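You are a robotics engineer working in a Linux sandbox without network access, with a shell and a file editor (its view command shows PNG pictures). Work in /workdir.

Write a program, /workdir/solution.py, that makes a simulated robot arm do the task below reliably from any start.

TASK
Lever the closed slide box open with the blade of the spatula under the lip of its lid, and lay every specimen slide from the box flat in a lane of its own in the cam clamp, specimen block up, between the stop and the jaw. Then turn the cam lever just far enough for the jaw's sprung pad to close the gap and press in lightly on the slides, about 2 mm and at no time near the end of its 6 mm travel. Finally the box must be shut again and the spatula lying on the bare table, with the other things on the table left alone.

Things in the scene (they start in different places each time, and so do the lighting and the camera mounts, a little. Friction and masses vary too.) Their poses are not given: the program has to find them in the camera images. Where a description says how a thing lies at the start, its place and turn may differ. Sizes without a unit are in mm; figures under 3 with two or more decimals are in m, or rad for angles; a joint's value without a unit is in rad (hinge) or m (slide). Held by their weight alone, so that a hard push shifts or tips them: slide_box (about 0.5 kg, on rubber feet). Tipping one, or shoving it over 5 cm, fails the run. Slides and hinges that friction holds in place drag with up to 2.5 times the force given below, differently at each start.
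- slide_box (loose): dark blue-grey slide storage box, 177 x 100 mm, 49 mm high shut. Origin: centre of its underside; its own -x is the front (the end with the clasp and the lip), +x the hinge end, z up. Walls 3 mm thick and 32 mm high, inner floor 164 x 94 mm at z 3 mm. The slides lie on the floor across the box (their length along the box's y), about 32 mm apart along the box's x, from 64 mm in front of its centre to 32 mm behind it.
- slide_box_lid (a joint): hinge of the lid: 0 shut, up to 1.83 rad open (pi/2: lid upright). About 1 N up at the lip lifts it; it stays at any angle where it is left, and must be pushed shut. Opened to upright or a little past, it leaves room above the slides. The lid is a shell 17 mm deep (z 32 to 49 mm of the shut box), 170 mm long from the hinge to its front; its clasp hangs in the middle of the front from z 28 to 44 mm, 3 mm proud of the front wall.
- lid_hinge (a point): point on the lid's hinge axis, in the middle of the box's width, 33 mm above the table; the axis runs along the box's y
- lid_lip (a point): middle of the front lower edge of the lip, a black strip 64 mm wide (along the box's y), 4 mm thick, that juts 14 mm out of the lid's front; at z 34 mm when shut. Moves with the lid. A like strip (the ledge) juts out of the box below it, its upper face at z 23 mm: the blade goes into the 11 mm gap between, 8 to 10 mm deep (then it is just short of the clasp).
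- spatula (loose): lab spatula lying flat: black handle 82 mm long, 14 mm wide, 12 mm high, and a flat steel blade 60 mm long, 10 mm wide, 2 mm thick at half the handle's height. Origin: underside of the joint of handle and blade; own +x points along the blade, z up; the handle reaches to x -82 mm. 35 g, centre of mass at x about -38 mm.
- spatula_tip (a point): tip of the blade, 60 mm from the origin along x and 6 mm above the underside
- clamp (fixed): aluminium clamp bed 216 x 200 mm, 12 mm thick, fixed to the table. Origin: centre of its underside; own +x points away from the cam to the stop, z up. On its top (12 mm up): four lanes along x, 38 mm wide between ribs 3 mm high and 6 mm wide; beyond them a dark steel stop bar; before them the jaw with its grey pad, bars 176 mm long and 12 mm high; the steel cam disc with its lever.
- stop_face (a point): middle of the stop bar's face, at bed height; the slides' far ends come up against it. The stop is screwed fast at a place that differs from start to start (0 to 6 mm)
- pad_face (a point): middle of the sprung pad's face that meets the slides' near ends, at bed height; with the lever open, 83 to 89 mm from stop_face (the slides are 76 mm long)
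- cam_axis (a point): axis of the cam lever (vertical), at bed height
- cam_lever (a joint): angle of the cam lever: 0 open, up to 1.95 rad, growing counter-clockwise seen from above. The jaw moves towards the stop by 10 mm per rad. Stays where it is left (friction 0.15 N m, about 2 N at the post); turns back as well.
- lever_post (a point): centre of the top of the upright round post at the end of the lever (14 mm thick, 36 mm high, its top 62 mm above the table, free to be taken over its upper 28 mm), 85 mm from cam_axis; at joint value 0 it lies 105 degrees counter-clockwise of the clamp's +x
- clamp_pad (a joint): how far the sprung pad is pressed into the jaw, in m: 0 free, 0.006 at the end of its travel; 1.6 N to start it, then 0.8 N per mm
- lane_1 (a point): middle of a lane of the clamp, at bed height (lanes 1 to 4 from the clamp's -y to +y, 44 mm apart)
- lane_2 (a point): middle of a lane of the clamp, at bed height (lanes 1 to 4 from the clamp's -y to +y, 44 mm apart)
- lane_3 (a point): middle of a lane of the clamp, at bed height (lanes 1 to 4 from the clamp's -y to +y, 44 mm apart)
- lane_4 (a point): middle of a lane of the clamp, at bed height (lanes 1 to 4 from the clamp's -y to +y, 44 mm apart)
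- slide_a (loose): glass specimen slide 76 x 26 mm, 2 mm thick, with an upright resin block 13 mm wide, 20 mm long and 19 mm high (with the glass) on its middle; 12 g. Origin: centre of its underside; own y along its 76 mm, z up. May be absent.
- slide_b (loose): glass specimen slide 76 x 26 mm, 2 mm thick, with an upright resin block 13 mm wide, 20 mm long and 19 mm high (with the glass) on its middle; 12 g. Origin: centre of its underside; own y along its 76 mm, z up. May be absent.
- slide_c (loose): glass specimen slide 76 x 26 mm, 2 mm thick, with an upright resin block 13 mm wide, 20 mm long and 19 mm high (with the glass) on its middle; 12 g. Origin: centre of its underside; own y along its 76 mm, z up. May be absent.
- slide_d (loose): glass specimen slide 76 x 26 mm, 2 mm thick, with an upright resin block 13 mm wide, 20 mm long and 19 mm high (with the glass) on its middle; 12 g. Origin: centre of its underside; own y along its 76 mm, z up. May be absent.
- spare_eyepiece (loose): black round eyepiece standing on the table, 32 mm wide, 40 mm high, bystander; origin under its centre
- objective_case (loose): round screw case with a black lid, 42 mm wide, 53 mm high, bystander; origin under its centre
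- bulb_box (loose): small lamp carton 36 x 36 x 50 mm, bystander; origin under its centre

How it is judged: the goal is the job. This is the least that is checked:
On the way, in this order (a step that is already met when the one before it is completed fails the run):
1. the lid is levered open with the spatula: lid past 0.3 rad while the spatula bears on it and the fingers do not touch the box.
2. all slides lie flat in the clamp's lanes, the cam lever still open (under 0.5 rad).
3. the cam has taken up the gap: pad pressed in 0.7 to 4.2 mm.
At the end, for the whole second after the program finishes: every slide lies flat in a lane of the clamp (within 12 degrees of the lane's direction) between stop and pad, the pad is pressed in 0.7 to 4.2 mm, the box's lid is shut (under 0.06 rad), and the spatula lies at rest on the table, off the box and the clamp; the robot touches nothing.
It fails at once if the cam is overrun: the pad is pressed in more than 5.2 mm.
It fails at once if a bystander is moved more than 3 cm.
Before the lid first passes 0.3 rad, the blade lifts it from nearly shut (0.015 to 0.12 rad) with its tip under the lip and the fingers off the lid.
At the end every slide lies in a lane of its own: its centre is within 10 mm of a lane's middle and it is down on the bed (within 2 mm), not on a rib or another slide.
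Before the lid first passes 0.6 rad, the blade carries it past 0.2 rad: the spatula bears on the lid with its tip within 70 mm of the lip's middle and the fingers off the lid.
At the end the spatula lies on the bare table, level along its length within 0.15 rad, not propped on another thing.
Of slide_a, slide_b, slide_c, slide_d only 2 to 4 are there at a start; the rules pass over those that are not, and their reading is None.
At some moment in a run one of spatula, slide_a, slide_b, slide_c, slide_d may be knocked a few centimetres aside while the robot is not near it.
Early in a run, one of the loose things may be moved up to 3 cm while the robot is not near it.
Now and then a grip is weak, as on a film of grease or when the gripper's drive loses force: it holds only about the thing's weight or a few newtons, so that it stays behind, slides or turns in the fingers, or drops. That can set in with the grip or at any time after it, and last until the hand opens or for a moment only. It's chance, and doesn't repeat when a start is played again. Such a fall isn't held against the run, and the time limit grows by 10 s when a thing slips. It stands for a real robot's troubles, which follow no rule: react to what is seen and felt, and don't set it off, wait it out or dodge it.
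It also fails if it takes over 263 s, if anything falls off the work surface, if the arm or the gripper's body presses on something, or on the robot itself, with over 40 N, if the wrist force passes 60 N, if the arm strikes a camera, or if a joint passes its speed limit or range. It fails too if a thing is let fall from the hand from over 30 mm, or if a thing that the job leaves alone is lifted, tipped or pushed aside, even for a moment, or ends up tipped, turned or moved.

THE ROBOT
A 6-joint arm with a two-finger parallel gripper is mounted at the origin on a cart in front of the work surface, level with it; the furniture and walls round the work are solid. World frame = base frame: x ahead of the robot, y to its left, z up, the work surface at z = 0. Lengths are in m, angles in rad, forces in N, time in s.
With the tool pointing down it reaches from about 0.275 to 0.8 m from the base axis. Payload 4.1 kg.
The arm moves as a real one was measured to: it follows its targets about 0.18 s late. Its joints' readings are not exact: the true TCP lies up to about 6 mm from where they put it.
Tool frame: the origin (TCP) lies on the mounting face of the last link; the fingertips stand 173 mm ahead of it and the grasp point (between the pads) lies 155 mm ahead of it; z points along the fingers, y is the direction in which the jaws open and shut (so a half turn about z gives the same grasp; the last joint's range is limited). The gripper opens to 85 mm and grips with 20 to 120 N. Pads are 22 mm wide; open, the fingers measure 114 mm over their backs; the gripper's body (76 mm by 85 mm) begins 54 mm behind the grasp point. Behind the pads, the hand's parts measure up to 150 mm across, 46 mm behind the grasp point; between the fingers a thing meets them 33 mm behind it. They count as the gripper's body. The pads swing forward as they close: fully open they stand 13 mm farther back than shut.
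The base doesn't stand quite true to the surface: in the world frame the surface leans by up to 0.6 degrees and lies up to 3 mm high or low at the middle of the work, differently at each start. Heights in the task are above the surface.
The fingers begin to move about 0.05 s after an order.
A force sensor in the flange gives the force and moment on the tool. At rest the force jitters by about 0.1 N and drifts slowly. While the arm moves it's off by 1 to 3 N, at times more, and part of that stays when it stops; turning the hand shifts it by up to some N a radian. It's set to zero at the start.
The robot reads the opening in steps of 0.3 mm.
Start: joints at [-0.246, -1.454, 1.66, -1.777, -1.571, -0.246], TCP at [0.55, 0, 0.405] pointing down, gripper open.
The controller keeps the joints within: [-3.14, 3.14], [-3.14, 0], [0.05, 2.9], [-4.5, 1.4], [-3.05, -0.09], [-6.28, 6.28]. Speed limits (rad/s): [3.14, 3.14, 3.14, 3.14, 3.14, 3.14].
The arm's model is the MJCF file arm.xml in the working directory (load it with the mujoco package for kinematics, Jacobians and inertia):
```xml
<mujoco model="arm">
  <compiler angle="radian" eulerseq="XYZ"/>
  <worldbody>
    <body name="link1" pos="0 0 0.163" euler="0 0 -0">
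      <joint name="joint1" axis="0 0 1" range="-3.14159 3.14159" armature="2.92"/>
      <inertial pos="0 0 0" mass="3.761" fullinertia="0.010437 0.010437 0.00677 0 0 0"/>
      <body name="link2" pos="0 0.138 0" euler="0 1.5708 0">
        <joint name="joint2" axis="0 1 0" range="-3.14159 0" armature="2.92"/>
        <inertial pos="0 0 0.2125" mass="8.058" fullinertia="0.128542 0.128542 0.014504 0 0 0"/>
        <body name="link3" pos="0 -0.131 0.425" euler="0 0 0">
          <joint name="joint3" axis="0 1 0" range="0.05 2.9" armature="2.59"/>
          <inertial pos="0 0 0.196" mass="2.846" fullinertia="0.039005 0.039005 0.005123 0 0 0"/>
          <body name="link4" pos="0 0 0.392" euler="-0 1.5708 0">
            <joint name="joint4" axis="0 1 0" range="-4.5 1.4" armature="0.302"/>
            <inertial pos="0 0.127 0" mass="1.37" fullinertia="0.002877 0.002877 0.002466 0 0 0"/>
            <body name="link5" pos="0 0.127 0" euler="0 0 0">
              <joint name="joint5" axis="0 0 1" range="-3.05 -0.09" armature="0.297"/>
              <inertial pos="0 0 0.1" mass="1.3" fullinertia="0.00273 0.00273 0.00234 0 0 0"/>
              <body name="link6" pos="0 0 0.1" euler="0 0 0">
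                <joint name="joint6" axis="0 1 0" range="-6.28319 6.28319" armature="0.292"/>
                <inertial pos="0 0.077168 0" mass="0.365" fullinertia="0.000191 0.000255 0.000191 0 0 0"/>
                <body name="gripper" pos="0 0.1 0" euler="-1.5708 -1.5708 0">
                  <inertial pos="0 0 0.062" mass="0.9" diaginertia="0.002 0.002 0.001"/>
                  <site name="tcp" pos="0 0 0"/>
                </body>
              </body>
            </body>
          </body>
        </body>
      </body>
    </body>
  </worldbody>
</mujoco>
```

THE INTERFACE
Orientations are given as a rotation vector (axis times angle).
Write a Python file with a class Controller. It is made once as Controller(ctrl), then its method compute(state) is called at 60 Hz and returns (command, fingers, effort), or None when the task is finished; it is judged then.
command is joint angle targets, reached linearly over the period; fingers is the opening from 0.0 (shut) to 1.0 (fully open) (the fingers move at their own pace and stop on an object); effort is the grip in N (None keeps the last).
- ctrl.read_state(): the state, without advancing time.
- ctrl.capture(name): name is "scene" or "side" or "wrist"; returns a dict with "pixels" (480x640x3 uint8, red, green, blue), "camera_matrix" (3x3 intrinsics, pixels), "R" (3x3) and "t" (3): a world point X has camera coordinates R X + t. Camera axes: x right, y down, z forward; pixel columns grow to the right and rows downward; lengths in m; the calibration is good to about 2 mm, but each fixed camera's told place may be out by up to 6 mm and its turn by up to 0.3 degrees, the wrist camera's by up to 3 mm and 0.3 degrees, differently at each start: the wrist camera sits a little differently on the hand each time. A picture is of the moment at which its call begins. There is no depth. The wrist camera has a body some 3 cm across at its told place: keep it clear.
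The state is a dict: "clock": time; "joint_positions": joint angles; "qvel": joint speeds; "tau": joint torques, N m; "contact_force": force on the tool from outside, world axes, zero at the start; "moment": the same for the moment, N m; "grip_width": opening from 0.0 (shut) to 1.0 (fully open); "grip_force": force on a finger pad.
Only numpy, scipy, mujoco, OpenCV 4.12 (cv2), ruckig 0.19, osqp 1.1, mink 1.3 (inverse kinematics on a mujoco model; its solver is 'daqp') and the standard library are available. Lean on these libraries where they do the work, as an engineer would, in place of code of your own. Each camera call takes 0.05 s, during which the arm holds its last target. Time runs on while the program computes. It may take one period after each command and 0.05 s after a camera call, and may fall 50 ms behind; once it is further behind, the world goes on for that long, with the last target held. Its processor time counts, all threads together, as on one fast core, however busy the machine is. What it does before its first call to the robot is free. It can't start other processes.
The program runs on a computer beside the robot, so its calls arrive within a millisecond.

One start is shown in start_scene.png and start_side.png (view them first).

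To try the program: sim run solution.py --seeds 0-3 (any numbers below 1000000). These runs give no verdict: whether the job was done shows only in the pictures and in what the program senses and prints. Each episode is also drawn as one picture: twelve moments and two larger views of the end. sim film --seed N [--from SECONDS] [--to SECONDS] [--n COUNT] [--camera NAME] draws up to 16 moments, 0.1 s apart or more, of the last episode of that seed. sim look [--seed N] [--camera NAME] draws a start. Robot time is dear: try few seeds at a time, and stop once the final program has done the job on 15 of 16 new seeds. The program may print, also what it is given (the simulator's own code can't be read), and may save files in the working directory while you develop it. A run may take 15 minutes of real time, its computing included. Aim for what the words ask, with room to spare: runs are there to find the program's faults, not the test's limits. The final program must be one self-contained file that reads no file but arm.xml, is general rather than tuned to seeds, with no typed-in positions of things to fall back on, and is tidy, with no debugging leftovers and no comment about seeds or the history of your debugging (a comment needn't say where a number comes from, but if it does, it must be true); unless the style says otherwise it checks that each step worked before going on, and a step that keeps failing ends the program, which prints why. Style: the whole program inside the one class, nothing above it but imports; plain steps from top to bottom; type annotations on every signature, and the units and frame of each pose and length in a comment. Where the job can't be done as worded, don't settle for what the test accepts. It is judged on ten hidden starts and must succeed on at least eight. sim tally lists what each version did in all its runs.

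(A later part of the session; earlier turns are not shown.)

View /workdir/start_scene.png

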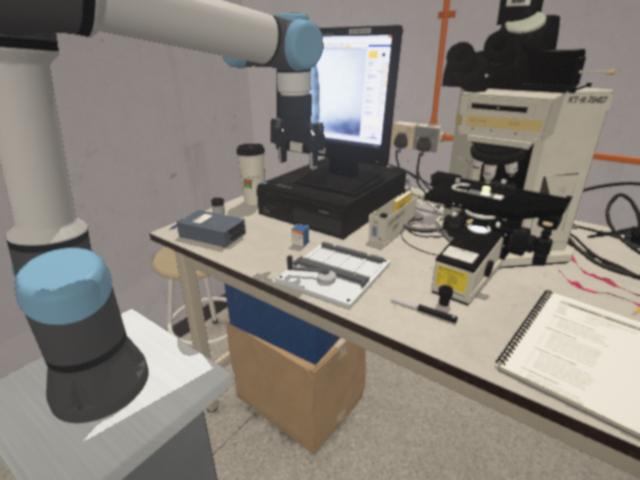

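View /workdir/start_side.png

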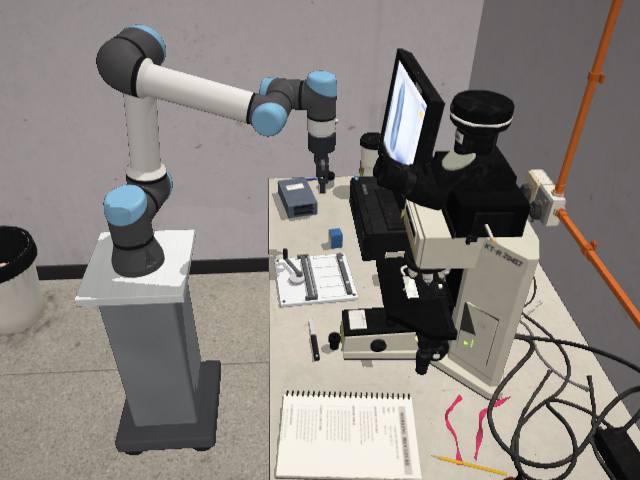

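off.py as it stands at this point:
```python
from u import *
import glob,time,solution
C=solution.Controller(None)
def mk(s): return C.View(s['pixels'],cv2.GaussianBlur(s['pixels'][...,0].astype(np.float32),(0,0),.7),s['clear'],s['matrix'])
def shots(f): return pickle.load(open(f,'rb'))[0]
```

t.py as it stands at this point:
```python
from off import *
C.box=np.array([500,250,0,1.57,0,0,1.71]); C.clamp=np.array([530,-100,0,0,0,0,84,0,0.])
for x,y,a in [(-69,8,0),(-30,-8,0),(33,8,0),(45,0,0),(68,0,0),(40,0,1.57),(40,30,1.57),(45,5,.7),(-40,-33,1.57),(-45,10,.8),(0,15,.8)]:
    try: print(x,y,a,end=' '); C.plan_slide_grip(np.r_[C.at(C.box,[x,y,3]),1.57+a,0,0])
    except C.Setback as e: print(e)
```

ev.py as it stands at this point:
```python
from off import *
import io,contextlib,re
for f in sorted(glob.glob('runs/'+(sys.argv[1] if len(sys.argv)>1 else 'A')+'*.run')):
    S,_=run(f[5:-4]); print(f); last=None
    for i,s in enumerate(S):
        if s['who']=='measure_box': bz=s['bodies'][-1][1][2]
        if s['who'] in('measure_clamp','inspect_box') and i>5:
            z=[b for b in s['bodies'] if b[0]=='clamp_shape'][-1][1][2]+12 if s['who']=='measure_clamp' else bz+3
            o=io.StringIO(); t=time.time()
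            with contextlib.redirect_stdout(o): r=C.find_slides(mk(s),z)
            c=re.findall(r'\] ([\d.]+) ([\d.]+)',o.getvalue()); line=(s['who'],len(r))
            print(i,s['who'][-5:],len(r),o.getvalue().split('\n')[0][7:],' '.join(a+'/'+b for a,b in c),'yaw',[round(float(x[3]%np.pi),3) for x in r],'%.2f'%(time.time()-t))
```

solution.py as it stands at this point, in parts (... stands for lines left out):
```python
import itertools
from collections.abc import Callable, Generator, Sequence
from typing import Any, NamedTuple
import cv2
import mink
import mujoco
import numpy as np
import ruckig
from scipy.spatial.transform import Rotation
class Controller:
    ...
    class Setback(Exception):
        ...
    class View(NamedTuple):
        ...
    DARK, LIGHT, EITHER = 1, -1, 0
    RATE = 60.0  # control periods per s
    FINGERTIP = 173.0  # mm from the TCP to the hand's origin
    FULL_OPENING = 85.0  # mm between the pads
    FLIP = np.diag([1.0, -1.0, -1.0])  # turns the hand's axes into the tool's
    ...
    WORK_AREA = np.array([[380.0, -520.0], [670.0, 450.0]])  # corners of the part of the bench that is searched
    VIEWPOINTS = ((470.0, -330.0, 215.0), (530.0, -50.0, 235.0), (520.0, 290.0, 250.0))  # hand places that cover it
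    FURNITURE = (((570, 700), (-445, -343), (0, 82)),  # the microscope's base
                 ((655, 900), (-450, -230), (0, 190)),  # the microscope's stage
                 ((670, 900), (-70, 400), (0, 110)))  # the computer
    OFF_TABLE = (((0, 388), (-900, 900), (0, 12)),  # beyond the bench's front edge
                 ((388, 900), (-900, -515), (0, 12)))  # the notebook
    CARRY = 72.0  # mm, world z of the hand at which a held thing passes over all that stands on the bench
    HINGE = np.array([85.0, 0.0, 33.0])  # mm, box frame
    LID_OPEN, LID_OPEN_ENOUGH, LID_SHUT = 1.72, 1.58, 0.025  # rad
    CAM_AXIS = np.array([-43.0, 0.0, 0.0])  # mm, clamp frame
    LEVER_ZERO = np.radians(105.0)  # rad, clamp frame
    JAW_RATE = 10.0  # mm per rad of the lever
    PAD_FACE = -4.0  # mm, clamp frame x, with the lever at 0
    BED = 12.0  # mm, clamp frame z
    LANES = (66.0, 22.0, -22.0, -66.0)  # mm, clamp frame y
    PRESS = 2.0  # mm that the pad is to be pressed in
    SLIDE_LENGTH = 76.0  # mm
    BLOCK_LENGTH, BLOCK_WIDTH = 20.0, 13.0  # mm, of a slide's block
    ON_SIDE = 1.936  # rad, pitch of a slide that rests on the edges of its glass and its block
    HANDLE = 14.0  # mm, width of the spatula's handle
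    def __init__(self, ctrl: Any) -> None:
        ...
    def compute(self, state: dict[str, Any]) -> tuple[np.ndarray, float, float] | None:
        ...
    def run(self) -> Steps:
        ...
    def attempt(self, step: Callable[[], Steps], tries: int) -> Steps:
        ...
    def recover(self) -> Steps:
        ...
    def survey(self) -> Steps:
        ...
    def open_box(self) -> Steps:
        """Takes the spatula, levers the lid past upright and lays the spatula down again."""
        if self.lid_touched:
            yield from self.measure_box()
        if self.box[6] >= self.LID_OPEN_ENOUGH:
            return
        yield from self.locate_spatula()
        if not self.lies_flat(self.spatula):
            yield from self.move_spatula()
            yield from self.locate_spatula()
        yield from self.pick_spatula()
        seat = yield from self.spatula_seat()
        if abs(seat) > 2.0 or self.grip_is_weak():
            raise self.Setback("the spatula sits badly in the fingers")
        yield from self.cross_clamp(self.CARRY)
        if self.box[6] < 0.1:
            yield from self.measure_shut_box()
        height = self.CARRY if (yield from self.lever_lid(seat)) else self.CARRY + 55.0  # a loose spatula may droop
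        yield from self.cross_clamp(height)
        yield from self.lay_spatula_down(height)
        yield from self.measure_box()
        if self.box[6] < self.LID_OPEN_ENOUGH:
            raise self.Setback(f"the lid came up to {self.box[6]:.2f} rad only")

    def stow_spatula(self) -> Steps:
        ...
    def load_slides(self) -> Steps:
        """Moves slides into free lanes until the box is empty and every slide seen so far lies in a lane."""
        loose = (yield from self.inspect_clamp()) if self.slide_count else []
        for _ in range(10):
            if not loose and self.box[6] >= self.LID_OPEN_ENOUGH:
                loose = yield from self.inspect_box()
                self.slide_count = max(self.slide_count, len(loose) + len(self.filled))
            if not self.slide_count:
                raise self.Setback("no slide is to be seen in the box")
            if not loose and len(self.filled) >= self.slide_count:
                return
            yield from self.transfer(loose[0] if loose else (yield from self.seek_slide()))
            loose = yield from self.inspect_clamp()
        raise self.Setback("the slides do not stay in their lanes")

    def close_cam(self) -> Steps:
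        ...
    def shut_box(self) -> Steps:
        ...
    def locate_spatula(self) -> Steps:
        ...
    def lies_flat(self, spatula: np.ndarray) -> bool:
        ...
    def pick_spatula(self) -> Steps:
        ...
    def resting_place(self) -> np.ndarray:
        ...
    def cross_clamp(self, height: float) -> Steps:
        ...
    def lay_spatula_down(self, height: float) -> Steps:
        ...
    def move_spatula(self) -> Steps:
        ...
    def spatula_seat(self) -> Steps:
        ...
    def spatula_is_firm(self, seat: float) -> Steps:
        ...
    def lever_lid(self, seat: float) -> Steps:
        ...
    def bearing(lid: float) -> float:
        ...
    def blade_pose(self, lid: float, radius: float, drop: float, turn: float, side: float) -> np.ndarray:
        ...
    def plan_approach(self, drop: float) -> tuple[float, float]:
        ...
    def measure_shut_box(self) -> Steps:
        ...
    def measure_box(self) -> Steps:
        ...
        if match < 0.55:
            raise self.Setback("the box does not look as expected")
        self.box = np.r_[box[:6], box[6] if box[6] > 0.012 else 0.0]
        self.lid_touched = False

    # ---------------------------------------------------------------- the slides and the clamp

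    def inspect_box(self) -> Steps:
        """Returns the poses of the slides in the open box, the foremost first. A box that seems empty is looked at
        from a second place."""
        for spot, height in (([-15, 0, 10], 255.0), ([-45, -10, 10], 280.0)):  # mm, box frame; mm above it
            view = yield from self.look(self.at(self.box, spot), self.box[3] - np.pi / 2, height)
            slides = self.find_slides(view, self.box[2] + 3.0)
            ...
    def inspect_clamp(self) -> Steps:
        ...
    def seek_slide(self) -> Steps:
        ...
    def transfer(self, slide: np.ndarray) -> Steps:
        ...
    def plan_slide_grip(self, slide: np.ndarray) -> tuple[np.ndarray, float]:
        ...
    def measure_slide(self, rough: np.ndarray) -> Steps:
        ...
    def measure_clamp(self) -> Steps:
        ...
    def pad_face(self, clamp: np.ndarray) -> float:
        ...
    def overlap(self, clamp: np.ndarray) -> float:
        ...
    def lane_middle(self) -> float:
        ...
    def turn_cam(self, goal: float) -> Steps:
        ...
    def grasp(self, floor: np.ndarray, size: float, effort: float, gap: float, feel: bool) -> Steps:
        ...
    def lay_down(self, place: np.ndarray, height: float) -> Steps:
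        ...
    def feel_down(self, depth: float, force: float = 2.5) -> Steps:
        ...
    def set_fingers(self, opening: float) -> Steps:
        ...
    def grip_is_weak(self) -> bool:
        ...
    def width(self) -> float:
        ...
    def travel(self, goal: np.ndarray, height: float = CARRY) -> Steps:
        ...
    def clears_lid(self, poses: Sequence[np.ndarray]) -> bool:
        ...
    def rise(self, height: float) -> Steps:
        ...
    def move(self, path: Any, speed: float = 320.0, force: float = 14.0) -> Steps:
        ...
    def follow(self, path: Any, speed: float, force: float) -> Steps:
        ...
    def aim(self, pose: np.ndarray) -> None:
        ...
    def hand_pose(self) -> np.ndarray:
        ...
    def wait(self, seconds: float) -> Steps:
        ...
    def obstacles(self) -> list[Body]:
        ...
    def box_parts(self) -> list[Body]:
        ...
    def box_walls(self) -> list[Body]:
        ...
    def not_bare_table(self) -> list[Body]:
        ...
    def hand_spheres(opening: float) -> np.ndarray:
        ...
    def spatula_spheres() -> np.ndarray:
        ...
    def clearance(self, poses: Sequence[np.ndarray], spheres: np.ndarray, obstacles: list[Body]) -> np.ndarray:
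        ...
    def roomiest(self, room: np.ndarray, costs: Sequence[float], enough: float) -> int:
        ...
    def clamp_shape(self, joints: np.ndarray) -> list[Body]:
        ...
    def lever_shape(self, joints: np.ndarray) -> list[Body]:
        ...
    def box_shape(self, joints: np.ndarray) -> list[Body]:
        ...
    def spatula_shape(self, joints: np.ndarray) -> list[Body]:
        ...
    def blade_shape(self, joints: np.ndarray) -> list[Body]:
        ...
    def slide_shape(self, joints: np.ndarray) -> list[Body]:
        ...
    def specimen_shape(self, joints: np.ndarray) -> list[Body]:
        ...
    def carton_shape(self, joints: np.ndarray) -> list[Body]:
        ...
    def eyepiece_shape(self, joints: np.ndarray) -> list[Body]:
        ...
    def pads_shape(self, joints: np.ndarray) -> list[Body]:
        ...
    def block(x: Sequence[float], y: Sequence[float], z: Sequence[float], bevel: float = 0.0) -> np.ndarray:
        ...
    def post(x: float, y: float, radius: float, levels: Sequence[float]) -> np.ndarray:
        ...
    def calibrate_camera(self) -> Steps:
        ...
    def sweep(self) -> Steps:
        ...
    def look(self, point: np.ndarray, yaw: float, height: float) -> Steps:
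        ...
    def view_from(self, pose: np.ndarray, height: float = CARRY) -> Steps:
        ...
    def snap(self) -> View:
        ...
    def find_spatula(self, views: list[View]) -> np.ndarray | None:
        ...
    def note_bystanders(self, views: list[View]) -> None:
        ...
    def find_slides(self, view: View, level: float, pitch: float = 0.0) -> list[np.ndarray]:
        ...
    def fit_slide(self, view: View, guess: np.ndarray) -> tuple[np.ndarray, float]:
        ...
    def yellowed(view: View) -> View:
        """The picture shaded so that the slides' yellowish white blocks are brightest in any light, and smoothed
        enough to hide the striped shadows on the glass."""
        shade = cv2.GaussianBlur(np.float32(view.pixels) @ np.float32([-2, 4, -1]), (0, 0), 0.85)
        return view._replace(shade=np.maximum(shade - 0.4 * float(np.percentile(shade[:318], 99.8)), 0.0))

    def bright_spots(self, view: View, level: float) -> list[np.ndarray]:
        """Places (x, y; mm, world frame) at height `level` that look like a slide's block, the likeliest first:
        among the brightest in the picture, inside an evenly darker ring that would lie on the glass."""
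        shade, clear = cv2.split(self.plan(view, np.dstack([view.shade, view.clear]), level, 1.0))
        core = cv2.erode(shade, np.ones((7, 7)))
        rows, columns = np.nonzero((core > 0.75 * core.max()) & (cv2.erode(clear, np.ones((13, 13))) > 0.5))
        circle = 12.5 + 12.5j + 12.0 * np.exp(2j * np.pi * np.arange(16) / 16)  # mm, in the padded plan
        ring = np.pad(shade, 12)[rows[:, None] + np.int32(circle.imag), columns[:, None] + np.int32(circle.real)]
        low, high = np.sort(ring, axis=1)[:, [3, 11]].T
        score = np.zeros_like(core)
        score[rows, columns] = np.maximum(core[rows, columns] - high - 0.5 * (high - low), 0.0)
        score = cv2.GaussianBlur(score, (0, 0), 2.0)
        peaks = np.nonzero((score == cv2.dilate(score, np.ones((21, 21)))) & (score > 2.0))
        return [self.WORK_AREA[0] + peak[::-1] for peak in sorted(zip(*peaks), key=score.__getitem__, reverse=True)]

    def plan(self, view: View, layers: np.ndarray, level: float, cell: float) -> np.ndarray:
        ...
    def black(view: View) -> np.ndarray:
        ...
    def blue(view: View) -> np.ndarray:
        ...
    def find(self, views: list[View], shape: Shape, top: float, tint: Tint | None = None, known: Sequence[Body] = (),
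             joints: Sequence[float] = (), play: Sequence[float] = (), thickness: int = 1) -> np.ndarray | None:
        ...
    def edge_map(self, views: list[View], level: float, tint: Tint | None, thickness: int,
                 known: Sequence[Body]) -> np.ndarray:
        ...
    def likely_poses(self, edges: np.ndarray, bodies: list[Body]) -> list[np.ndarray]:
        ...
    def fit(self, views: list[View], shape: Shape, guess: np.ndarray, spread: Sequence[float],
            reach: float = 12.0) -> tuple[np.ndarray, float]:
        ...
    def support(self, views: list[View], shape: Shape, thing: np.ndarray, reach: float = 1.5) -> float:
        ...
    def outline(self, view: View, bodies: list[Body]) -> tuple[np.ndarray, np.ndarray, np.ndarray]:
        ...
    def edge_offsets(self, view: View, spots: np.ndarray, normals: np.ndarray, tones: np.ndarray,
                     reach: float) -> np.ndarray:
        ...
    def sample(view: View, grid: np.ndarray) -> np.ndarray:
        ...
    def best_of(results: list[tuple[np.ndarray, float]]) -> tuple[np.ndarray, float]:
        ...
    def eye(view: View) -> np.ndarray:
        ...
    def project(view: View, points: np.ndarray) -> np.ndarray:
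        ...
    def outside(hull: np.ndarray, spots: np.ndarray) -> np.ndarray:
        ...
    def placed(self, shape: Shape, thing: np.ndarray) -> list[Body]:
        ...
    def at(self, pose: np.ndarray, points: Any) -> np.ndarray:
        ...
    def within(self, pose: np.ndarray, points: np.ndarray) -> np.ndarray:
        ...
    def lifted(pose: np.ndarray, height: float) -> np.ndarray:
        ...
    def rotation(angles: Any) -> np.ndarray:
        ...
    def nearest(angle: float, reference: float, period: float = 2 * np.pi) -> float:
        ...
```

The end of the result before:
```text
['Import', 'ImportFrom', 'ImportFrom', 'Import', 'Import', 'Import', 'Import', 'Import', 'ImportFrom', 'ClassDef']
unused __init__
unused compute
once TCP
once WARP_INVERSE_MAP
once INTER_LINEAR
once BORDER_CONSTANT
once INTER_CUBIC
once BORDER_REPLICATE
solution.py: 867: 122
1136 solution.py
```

```bash
cd /workdir && sed -i '867s/# the ledge and the lip are black too/# ledge and lip are black too/' solution.py && sed -n 867p solution.py && awk 'length>120' solution.py; md5sum solution.py; sim run solution.py --seeds 200-207 2>&1 | cut -c1-170
```

```text
        known = self.placed(self.clamp_shape, self.clamp) + self.box_parts()[1:4:2]  # ledge and lip are black too
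8b3f987fd30f56809d20ed5d3dba1246  solution.py
seed 200: ran (144.3 s, 8.33 s of it while the program computed)
  peaks (forces smoothed over 0.04 s; joint_speed as a share of its limit): {'wrist_N': 8.71, 'joint_speed': 0.61}
  printed:
    Done: 4 slides clamped, pad pressed in 2.0 mm, lid at 0.000 rad, spatula on the table
seed 201: ran (147.67 s, 8.05 s of it while the program computed)
  peaks (forces smoothed over 0.04 s; joint_speed as a share of its limit): {'wrist_N': 9.66, 'joint_speed': 0.6}
  printed:
    Done: 4 slides clamped, pad pressed in 1.8 mm, lid at 0.000 rad, spatula on the table
seed 202: ran (172.03 s, 10.2 s of it while the program computed)
  peaks (forces smoothed over 0.04 s; joint_speed as a share of its limit): {'wrist_N': 11.8, 'joint_speed': 0.6}
  printed:
    53 s, load_slides: it slipped out of the fingers
    Done: 4 slides clamped, pad pressed in 1.9 mm, lid at 0.000 rad, spatula on the table
seed 203: ran (137.41 s, 7.76 s of it while the program computed)
  peaks (forces smoothed over 0.04 s; joint_speed as a share of its limit): {'wrist_N': 9.68, 'joint_speed': 0.59}
  printed:
    83 s, load_slides: it slipped out of the fingers
    Done: 3 slides clamped, pad pressed in 2.0 mm, lid at 0.000 rad, spatula on the table
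seed 204: ran (138.57 s, 7.16 s of it while the program computed)
  peaks (forces smoothed over 0.04 s; joint_speed as a share of its limit): {'wrist_N': 10.09, 'joint_speed': 0.6}
  printed:
    20 s, open_box: the spatula sits badly in the fingers
    Done: 3 slides clamped, pad pressed in 2.0 mm, lid at 0.000 rad, spatula on the table
seed 205: ran (126.03 s, 6.42 s of it while the program computed)
  peaks (forces smoothed over 0.04 s; joint_speed as a share of its limit): {'wrist_N': 9.19, 'joint_speed': 0.61}
  printed:
    Done: 3 slides clamped, pad pressed in 1.9 mm, lid at 0.000 rad, spatula on the table
seed 206: ran (243.26 s, 49.58 s of it while the program computed)
  peaks (forces smoothed over 0.04 s; joint_speed as a share of its limit): {'wrist_N': 16.32, 'joint_speed': 0.59}
  printed:
    73 s, load_slides: something is in the way of laying it down
    194 s, close_cam: a stray slide does not look as expected
    208 s, close_cam: a stray slide does not look as expected
    224 s, close_cam: a stray slide does not look as expected
    239 s, close_cam: a stray slide does not look as expected
    Gave up: close_cam: a stray slide does not look as expected (4 tries)
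seed 207: ran (129.54 s, 5.76 s of it while the program computed)
  peaks (forces smoothed over 0.04 s; joint_speed as a share of its limit): {'wrist_N': 9.22, 'joint_speed': 0.6}
  printed:
    Done: 3 slides clamped, pad pressed in 1.8 mm, lid at 0.000 rad, spatula on the table
seed 200 drawn, picture: /workdir/pics/film_70_200.png
seed 201 drawn, picture: /workdir/pics/film_70_201.png
seed 202 drawn, picture: /workdir/pics/film_70_202.png
seed 203 drawn, picture: /workdir/pics/film_70_203.png
seed 204 drawn, picture: /workdir/pics/film_70_204.png
seed 205 drawn, picture: /workdir/pics/film_70_205.png
seed 206 drawn, picture: /workdir/pics/film_70_206.png
seed 207 drawn, picture: /workdir/pics/film_70_207.png
8 run
```

View /workdir/pics/film_70_206.png

```bash
cd /workdir && sim film --seed 206 --from 58 --to 192 --n 16 --camera wrist
```

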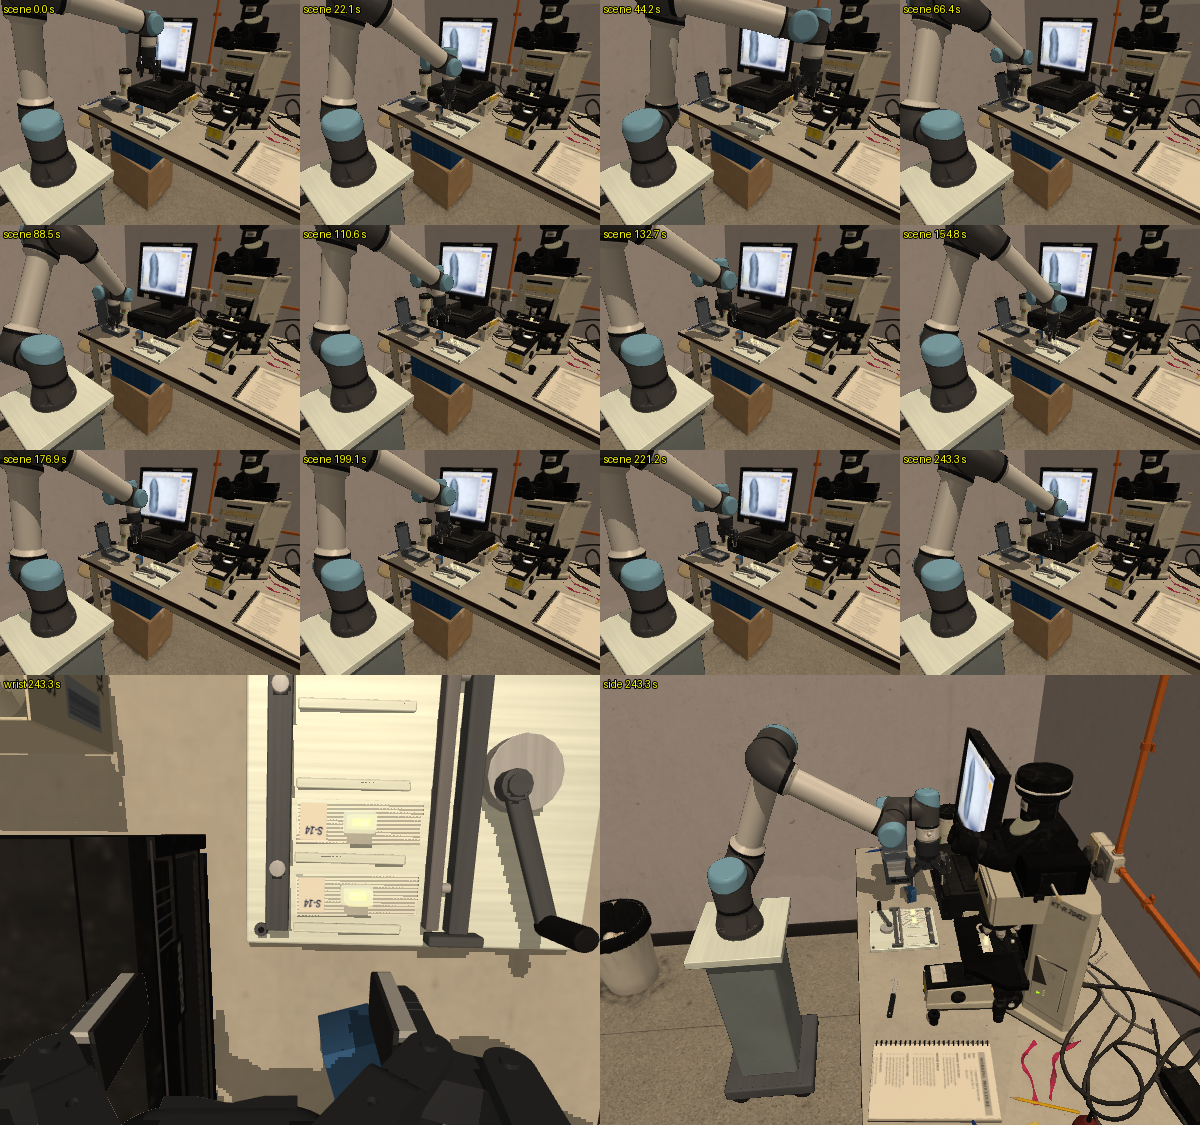

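```text
picture: /workdir/pics/part_3_206.png
```

```bash
cd /workdir && (cat dbg.py devtail.py; cat <<'E'

Dev = Controller
class Controller(Dev):
    def compute(self, state):
        return None if state['clock'] > 135 else super().compute(state)
E
) > dev.py; sim run dev.py --seeds 206 > o.txt 2>&1; grep -v -E "#find|# (carton|eye)|#ways|#camera|#seat" o.txt | cut -c1-120 | head -90
```

```text
seed 206: ran (136.32 s, 19.05 s of it while the program computed)
  peaks (forces smoothed over 0.04 s; joint_speed as a share of its limit): {'wrist_N': 16.47, 'joint_speed': 0.58}
  printed:
    key 35301
    #clamp [539.77  -79.881  -0.657  -0.017  -0.008   0.001  80.637   0.098   0.02 ] 0.9603519770724311 0.89434015854381
    #spatula [ 515.847 -405.878   -1.427    1.362   -0.002    0.       0.   ] 0.9265712620439357
    #pick -42.0 -0.15 7.630580541333529
    #touch 0.29630245877583916
    #shut box [551.49  274.059  -1.485   1.607  -0.007  -0.002   0.   ] 0.9611577455064041
    #approach (np.float64(-0.5235987755982988), 0.0) 15.58034298131236
    #laid 2.0885392550814315
    #box [551.6   274.48   -1.487   1.609  -0.005  -0.005   1.713] 0.9319887483947776
    #spots [37. 25.  3.]
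    #cand [556.823 275.696   1.513   1.57 ] 0.88 0.85
    #cand [558.829 211.58    1.513   1.616] 0.86 0.83
    #in box [[1.0, -5.3, 3.0], [-63.1, -4.9, 3.3]]
    #slide [558.829 211.58    1.513   1.616   0.      0.   ] (0.0, np.float64(-5.551115123125783e-17)) 10.67912393126513
    #laid -1.1645161814171168
    #clamp [539.71  -79.82   -0.707  -0.017  -0.008   0.001  80.654   0.098   0.024] 0.9596646923821737 0.89978738974551
    #spots [14. 14. 14. 13. 13. 13. 13.  9.  7.]
    #cand [ 641.628 -122.267   11.343   -0.315] 0.18 0.16
    #cand [ 640.471 -154.843   11.343   -2.822] 0.3 0.33
    #cand [642.109 -23.915  11.343  -2.542] 0.26 0.2
    #cand [642.053 -74.559  11.343  -2.835] 0.19 0.19
    #cand [641.805 -86.743  11.343  -0.316] 0.22 0.21
    #cand [643.127 -33.805  11.343  -2.841] 0.22 0.17
    #cand [642.044 -55.684  11.343  -2.682] 0.19 0.13
    #cand [505.38  -54.984  11.343   0.449] 0.43 0.43
    #spots [23. 22. 17. 16. 15. 13. 13. 10.]
    #cand [ 639.758 -157.75    11.343    0.298] 0.26 0.3
    #cand [ 639.699 -115.095   11.343   -0.476] 0.19 0.16
    #cand [641.958 -61.421  11.343  -2.952] 0.21 0.17
    #cand [641.524 -20.774  11.343  -2.649] 0.22 0.18
    #cand [641.229 -31.746  11.343  -2.668] 0.2 0.16
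    #cand [641.441 -80.582  11.343  -0.322] 0.21 0.22
    #cand [506.078 -53.257  11.343   0.442] 0.27 0.25
    #cand [579.751 -15.548  11.343   1.569] 0.56 0.65
    #spots [30.]
    #cand [556.743 275.813   1.513   1.57 ] 0.86 0.85
    #in box [[1.2, -5.2, 3.0]]
    #slide [556.743 275.813   1.513   1.57    0.      0.   ] (0.0, np.float64(-5.551115123125783e-17)) 11.43162782163528
    73 s, load_slides: something is in the way of laying it down
    #laid 0.25623633727238904
    #clamp [539.758 -79.899  -0.774  -0.017  -0.009   0.001  80.676   0.098  -0.001] 0.9595359453204185 0.90267981014730
    #spots [15. 14. 14. 13. 13. 13. 10.  6.]
    #cand [ 640.272 -152.446   11.293   -2.828] 0.28 0.27
    #cand [ 642.055 -120.723   11.293   -0.309] 0.22 0.21
    #cand [643.468 -30.365  11.293  -2.832] 0.23 0.2
    #cand [642.165 -94.177  11.293  -0.318] 0.24 0.21
    #cand [641.862 -73.017  11.293  -0.313] 0.2 0.21
    #cand [641.49  -56.338  11.293  -0.462] 0.22 0.16
    #cand [575.868 -16.197  11.293   1.535] 0.7 0.8
    #cand [505.682 -55.522  11.293   0.618] 0.44 0.48
    #on clamp -3.7 -1.7 0.019
    #spots [30.]
    #cand [556.897 275.806   1.513   1.57 ] 0.86 0.85
    #in box [[1.1, -5.4, 3.0]]
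    #slide [556.897 275.806   1.513   1.57    0.      0.   ] (0.0, np.float64(-5.551115123125783e-17)) 11.27913551045162
    #laid -0.6529557235050838
    #clamp [539.703 -79.841  -0.73   -0.017  -0.008   0.001  80.663   0.098   0.018] 0.957361340931472 0.899150489896450
    #spots [14. 14. 14. 13. 13. 12. 10.  9.  3.]
    #cand [ 641.185 -122.134   11.226   -0.485] 0.2 0.2
    #cand [ 640.332 -154.825   11.226   -2.827] 0.24 0.23
    #cand [642.833 -36.072  11.226  -0.961] 0.19 0.16
    #cand [641.489 -86.766  11.226  -0.309] 0.23 0.24
    #cand [643.11  -21.032  11.226  -0.465] 0.25 0.18
    #cand [641.254 -56.118  11.226  -2.536] 0.2 0.15
    #cand [575.976 -16.167  11.226   1.539] 0.69 0.78
    #cand [505.355 -54.488  11.226   0.451] 0.44 0.48
    #spots [23. 21. 17. 16. 13. 13. 13. 12. 10.  4.]
    #cand [ 639.807 -157.975   11.226    0.299] 0.26 0.27
    #cand [ 639.874 -115.8     11.226   -2.674] 0.2 0.2
    #cand [641.532 -21.52   11.226  -0.465] 0.23 0.22
    #cand [641.629 -35.609  11.226  -0.474] 0.2 0.2
    #cand [506.053 -53.126  11.226   0.451] 0.28 0.27
    #cand [640.052 -75.876  11.226  -2.543] 0.2 0.15
    #cand [642.455 -59.451  11.226  -2.956] 0.23 0.22
    #cand [641.733  -5.914  11.226  -0.468] 0.26 0.3
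    #on clamp -3.5 -1.7 0.015
    #spots [6.]
    #cand [477.829 357.833   1.513   0.785] 0.15 0.11
    #in box []
    #spots []
    #in box []
    #spots [20. 17. 12.  8.  4.  3.  3.]
    #cand [644.506 -84.033   0.918   0.302] 0.16 0.17
    #cand [646.261 -19.853   0.918  -2.688] 0.2 0.15
    #cand [647.513 -53.738   0.918  -1.863] 0.19 0.14
    #cand [502.909 -58.491   0.918   1.111] 0.34 0.35
    #cand [577.461 -19.113   0.918   1.546] 0.62 0.76
```

```bash
cd /workdir && cp runs/35301.run runs/C35301.run; cat > t.py <<'E'
from off import *
S,_=run('C35301'); ims=[]
idx=[i for i,s in enumerate(S) if s['who'] in('measure_clamp','inspect_clamp') and i>5]; print(idx)
for i in (idx[0],idx[3],idx[4]):
    s=S[i]; v=C.yellowed(mk(s))
    c=C.project(v,np.array([[585.,-45,15]]))[0].astype(int)
    x0,y0=c[0]-100,c[1]-70
    ims.append(zoom(s['pixels'],x0,y0,190,150,3,1.5))
    ims.append(zoom(np.dstack([np.clip(v.shade*1.3,0,255)]*3).astype(np.uint8),x0,y0,190,150,3,1))
    p=s['pixels'].astype(np.float32)
    ims.append(zoom(np.dstack([np.clip((p[...,1]-p[...,2])*3,0,255)]*3).astype(np.uint8),x0,y0,190,150,3,1))
    for q in ([576,-16,15],[576,-16+8,15],[560,-16,13],[576,-130,12],[640,-60,12]):
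        u=C.project(v,np.array([q],float))[0].astype(int); print(q,p[u[1]-1:u[1]+2,u[0]-1:u[0]+2].mean((0,1)).round(),v.shade[u[1],u[0]].round())
cv2.imwrite('a.png',grid(ims,3))
E
python t.py
```

View /workdir/a.png

```text
[16, 17, 19, 21, 22, 28]
[576, -16, 15] [238. 238. 218.] 162.0
[576, -8, 15] [235. 233. 212.] 152.0
[560, -16, 13] [224. 220. 207.] 128.0
[576, -130, 12] [234. 231. 219.] 141.0
[640, -60, 12] [230. 228. 215.] 138.0
[576, -16, 15] [239. 239. 222.] 157.0
[576, -8, 15] [219. 215. 193.] 133.0
[560, -16, 13] [224. 219. 206.] 124.0
[576, -130, 12] [234. 231. 219.] 138.0
[640, -60, 12] [231. 227. 215.] 134.0
[576, -16, 15] [237. 238. 221.] 155.0
[576, -8, 15] [220. 216. 193.] 136.0
[560, -16, 13] [222. 218. 203.] 124.0
[576, -130, 12] [234. 231. 219.] 137.0
[640, -60, 12] [230. 226. 214.] 132.0
```

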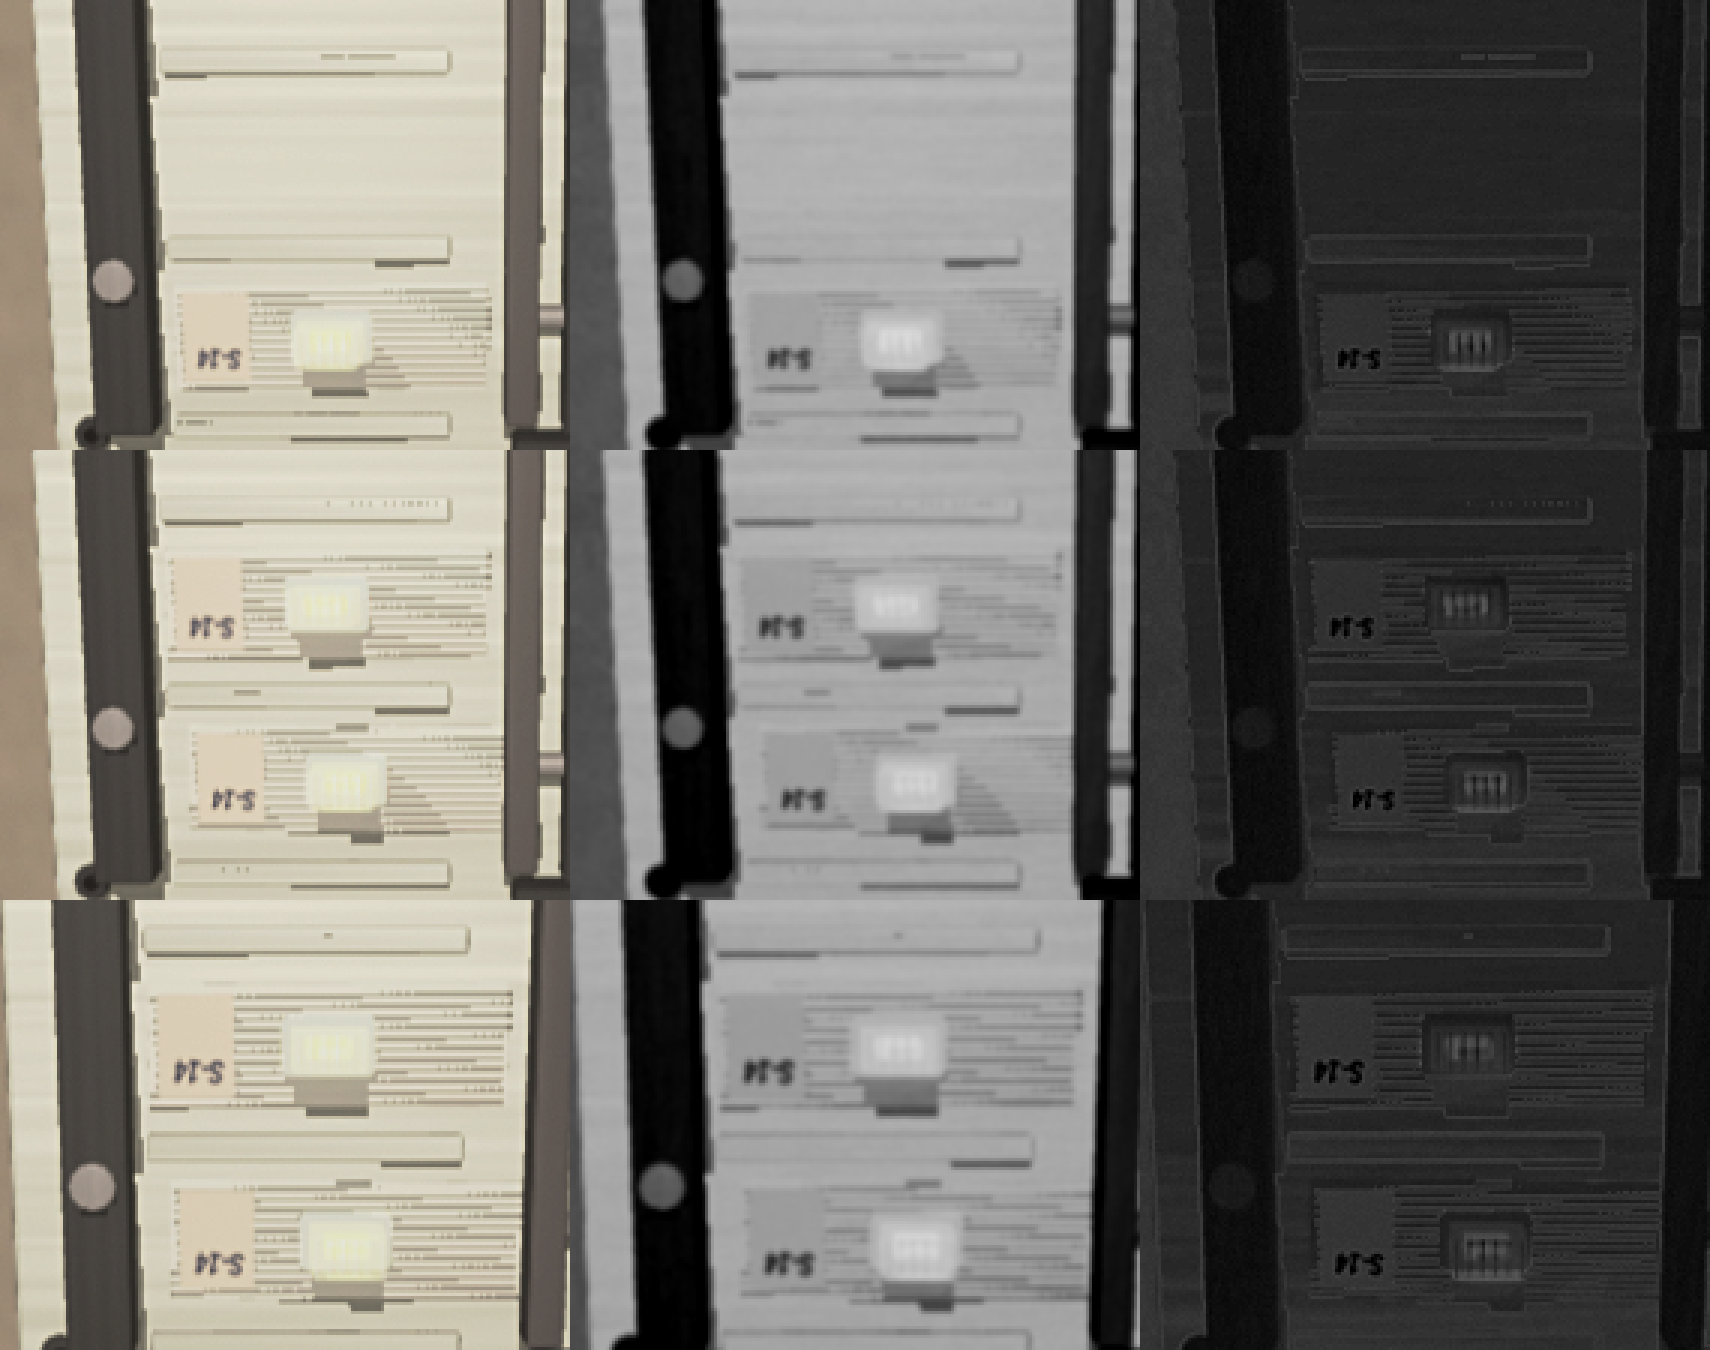

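```bash
cd /workdir && for k in 35041 35995 35532 34803 36186; do cp runs/$k.run runs/C$k.run; done; cat > ev3.py <<'E'
from off import *
import io,contextlib,re
from multiprocessing import Pool
D=[]
for f in sorted(glob.glob('runs/[ABC]*.run')):
    S,_=run(f[5:-4]); n=0
    for i,s in enumerate(S):
        if s['who']=='measure_box' and s['bodies']: bz=s['bodies'][-1][1][2]
        if s['who']=='measure_clamp': cl=[b for b in s['bodies'] if b[0]=='clamp_shape'][-1][1]
        if s['who'] in('measure_clamp','inspect_box','inspect_clamp') and i>5:
            n+=1
            if f[5]=='A' and n>5 or n>9 and '36328' not in f: break
            D.append((f[5:-4],i,s,bz+3 if s['who']=='inspect_box' else cl[2]+12))
src=open('dbg.py').read()
Y="return view._replace(shade=np.maximum(shade - 0.4 * float(np.percentile(shade[:318], 99.8)), 0.0))"
def loc(a,b,sg): return (Y,f"return view._replace(shade=np.maximum(shade - {a} * float(np.percentile(shade[:318], 99.8)) - {b}*cv2.blur(shade,({sg},{sg})), 0.0))")
def hi(k): return ("[:, [3, 11]]",f"[:, [3, {k}]]")
def base(a): return ("shade - 0.4 *",f"shade - {a} *")
def go(p):
    s=src
    for a,b in eval(p): assert a in s; s=s.replace(a,b)
    g={}; exec(s,g); K=g['Controller'](None); sc=[]; rank=0; nc=0
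    for k,i,sh,z in D:
        o=io.StringIO()
        with contextlib.redirect_stdout(o): K.find_slides(mk(sh),z)
        c=[(float(a),k,i) for a,b in re.findall(r'\] ([\d.]+) ([\d.]+)',o.getvalue())]; sc+=c; nc+=len(c)
        rank=max([rank]+[j for j,x in enumerate(c) if x[0]>.6])
    v=np.array([s[0] for s in sc])
    return p,np.histogram(v,[0,.4,.45,.5,.55,.6,.65,.7,.75,1])[0],(v>.6).sum(),'rank',rank,'cands',nc,[s for s in sc if .52<s[0]<.66],[x[0] for x in sc if x[1]=='C35301' and x[0]>.5]
if __name__=='__main__':
    print(len(D))
    for r in Pool(4).imap(go,sys.argv[1:]): print(*r)
E
time python ev3.py "[]" "[hi(13)]" "[hi(14)]" "[hi(13),base(.5)]" "[hi(13),base(.6)]" "[hi(13),loc(.2,.4,41)]" "[hi(13),loc(.1,.6,41)]" "[hi(13),loc(.3,.4,61)]"
```

```text
131
[] [192  21  16   3   0   1   2   4 216] 222 rank 7 cands 455 [(0.6, 'B35971', 22), (0.54, 'C35301', 16), (0.53, 'C35995', 16)] [0.88, 0.86, 0.54, 0.86, 0.7, 0.86, 0.69, 0.66]
[hi(13)] [ 22   6   7   7   1   1   3   2 212] 217 rank 5 cands 261 [(0.6, 'A36328', 19), (0.53, 'B35971', 15), (0.54, 'C35301', 16), (0.56, 'C35301', 17)] [0.88, 0.86, 0.54, 0.56, 0.86, 0.7, 0.86, 0.69, 0.66]
[hi(14)] [  1   1   2   0   1   1   1   2 192] 195 rank 4 cands 201 [(0.6, 'A36328', 19), (0.56, 'C35301', 17)] [0.88, 0.56, 0.86, 0.71, 0.86, 0.66]
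[hi(13),base(.5)] [ 53   1   7   6   1   3   0   3 213] 219 rank 5 cands 287 [(0.54, 'A35971', 19), (0.61, 'A36328', 15), (0.61, 'A36328', 19), (0.53, 'B36328', 27), (0.56, 'C35301', 16), (0.61, 'C35301', 17)] [0.88, 0.85, 0.56, 0.61, 0.87, 0.72, 0.87, 0.75, 0.71]
[hi(13),base(.6)] [ 56   7  10   1   1   3   1   7 209] 220 rank 6 cands 295 [(0.62, 'A36328', 15), (0.61, 'A36328', 19), (0.55, 'B36328', 27), (0.65, 'C35301', 16), (0.62, 'C35301', 17)] [0.87, 0.82, 0.65, 0.62, 0.86, 0.75, 0.86, 0.76, 0.73]
[hi(13),loc(.2,.4,41)] [ 60   8   5   1   2   2   1   2 210] 215 rank 5 cands 291 [(0.53, 'A36328', 15), (0.57, 'A36328', 19), (0.57, 'A36328', 23), (0.63, 'C35301', 16), (0.63, 'C35301', 17)] [0.88, 0.86, 0.63, 0.63, 0.86, 0.75, 0.87, 0.76, 0.66, 0.72]
[hi(13),loc(.1,.6,41)] [ 83   7   1   1   1   0   1   4 176] 181 rank 5 cands 274 [(0.53, 'A36328', 15), (0.59, 'A36328', 23), (0.65, 'C35301', 17)] [0.88, 0.7, 0.65, 0.86, 0.78, 0.87, 0.77, 0.7, 0.72]
[hi(13),loc(.3,.4,61)] [ 66   2   3   2   2   1   1   3 212] 217 rank 5 cands 292 [(0.55, 'A35971', 21), (0.62, 'A36328', 19), (0.55, 'B35971', 21), (0.53, 'B36328', 17)] [0.88, 0.85, 0.7, 0.69, 0.86, 0.78, 0.87, 0.77, 0.72]

real	1m16.904s
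user	4m3.277s
sys	0m0.685s
```

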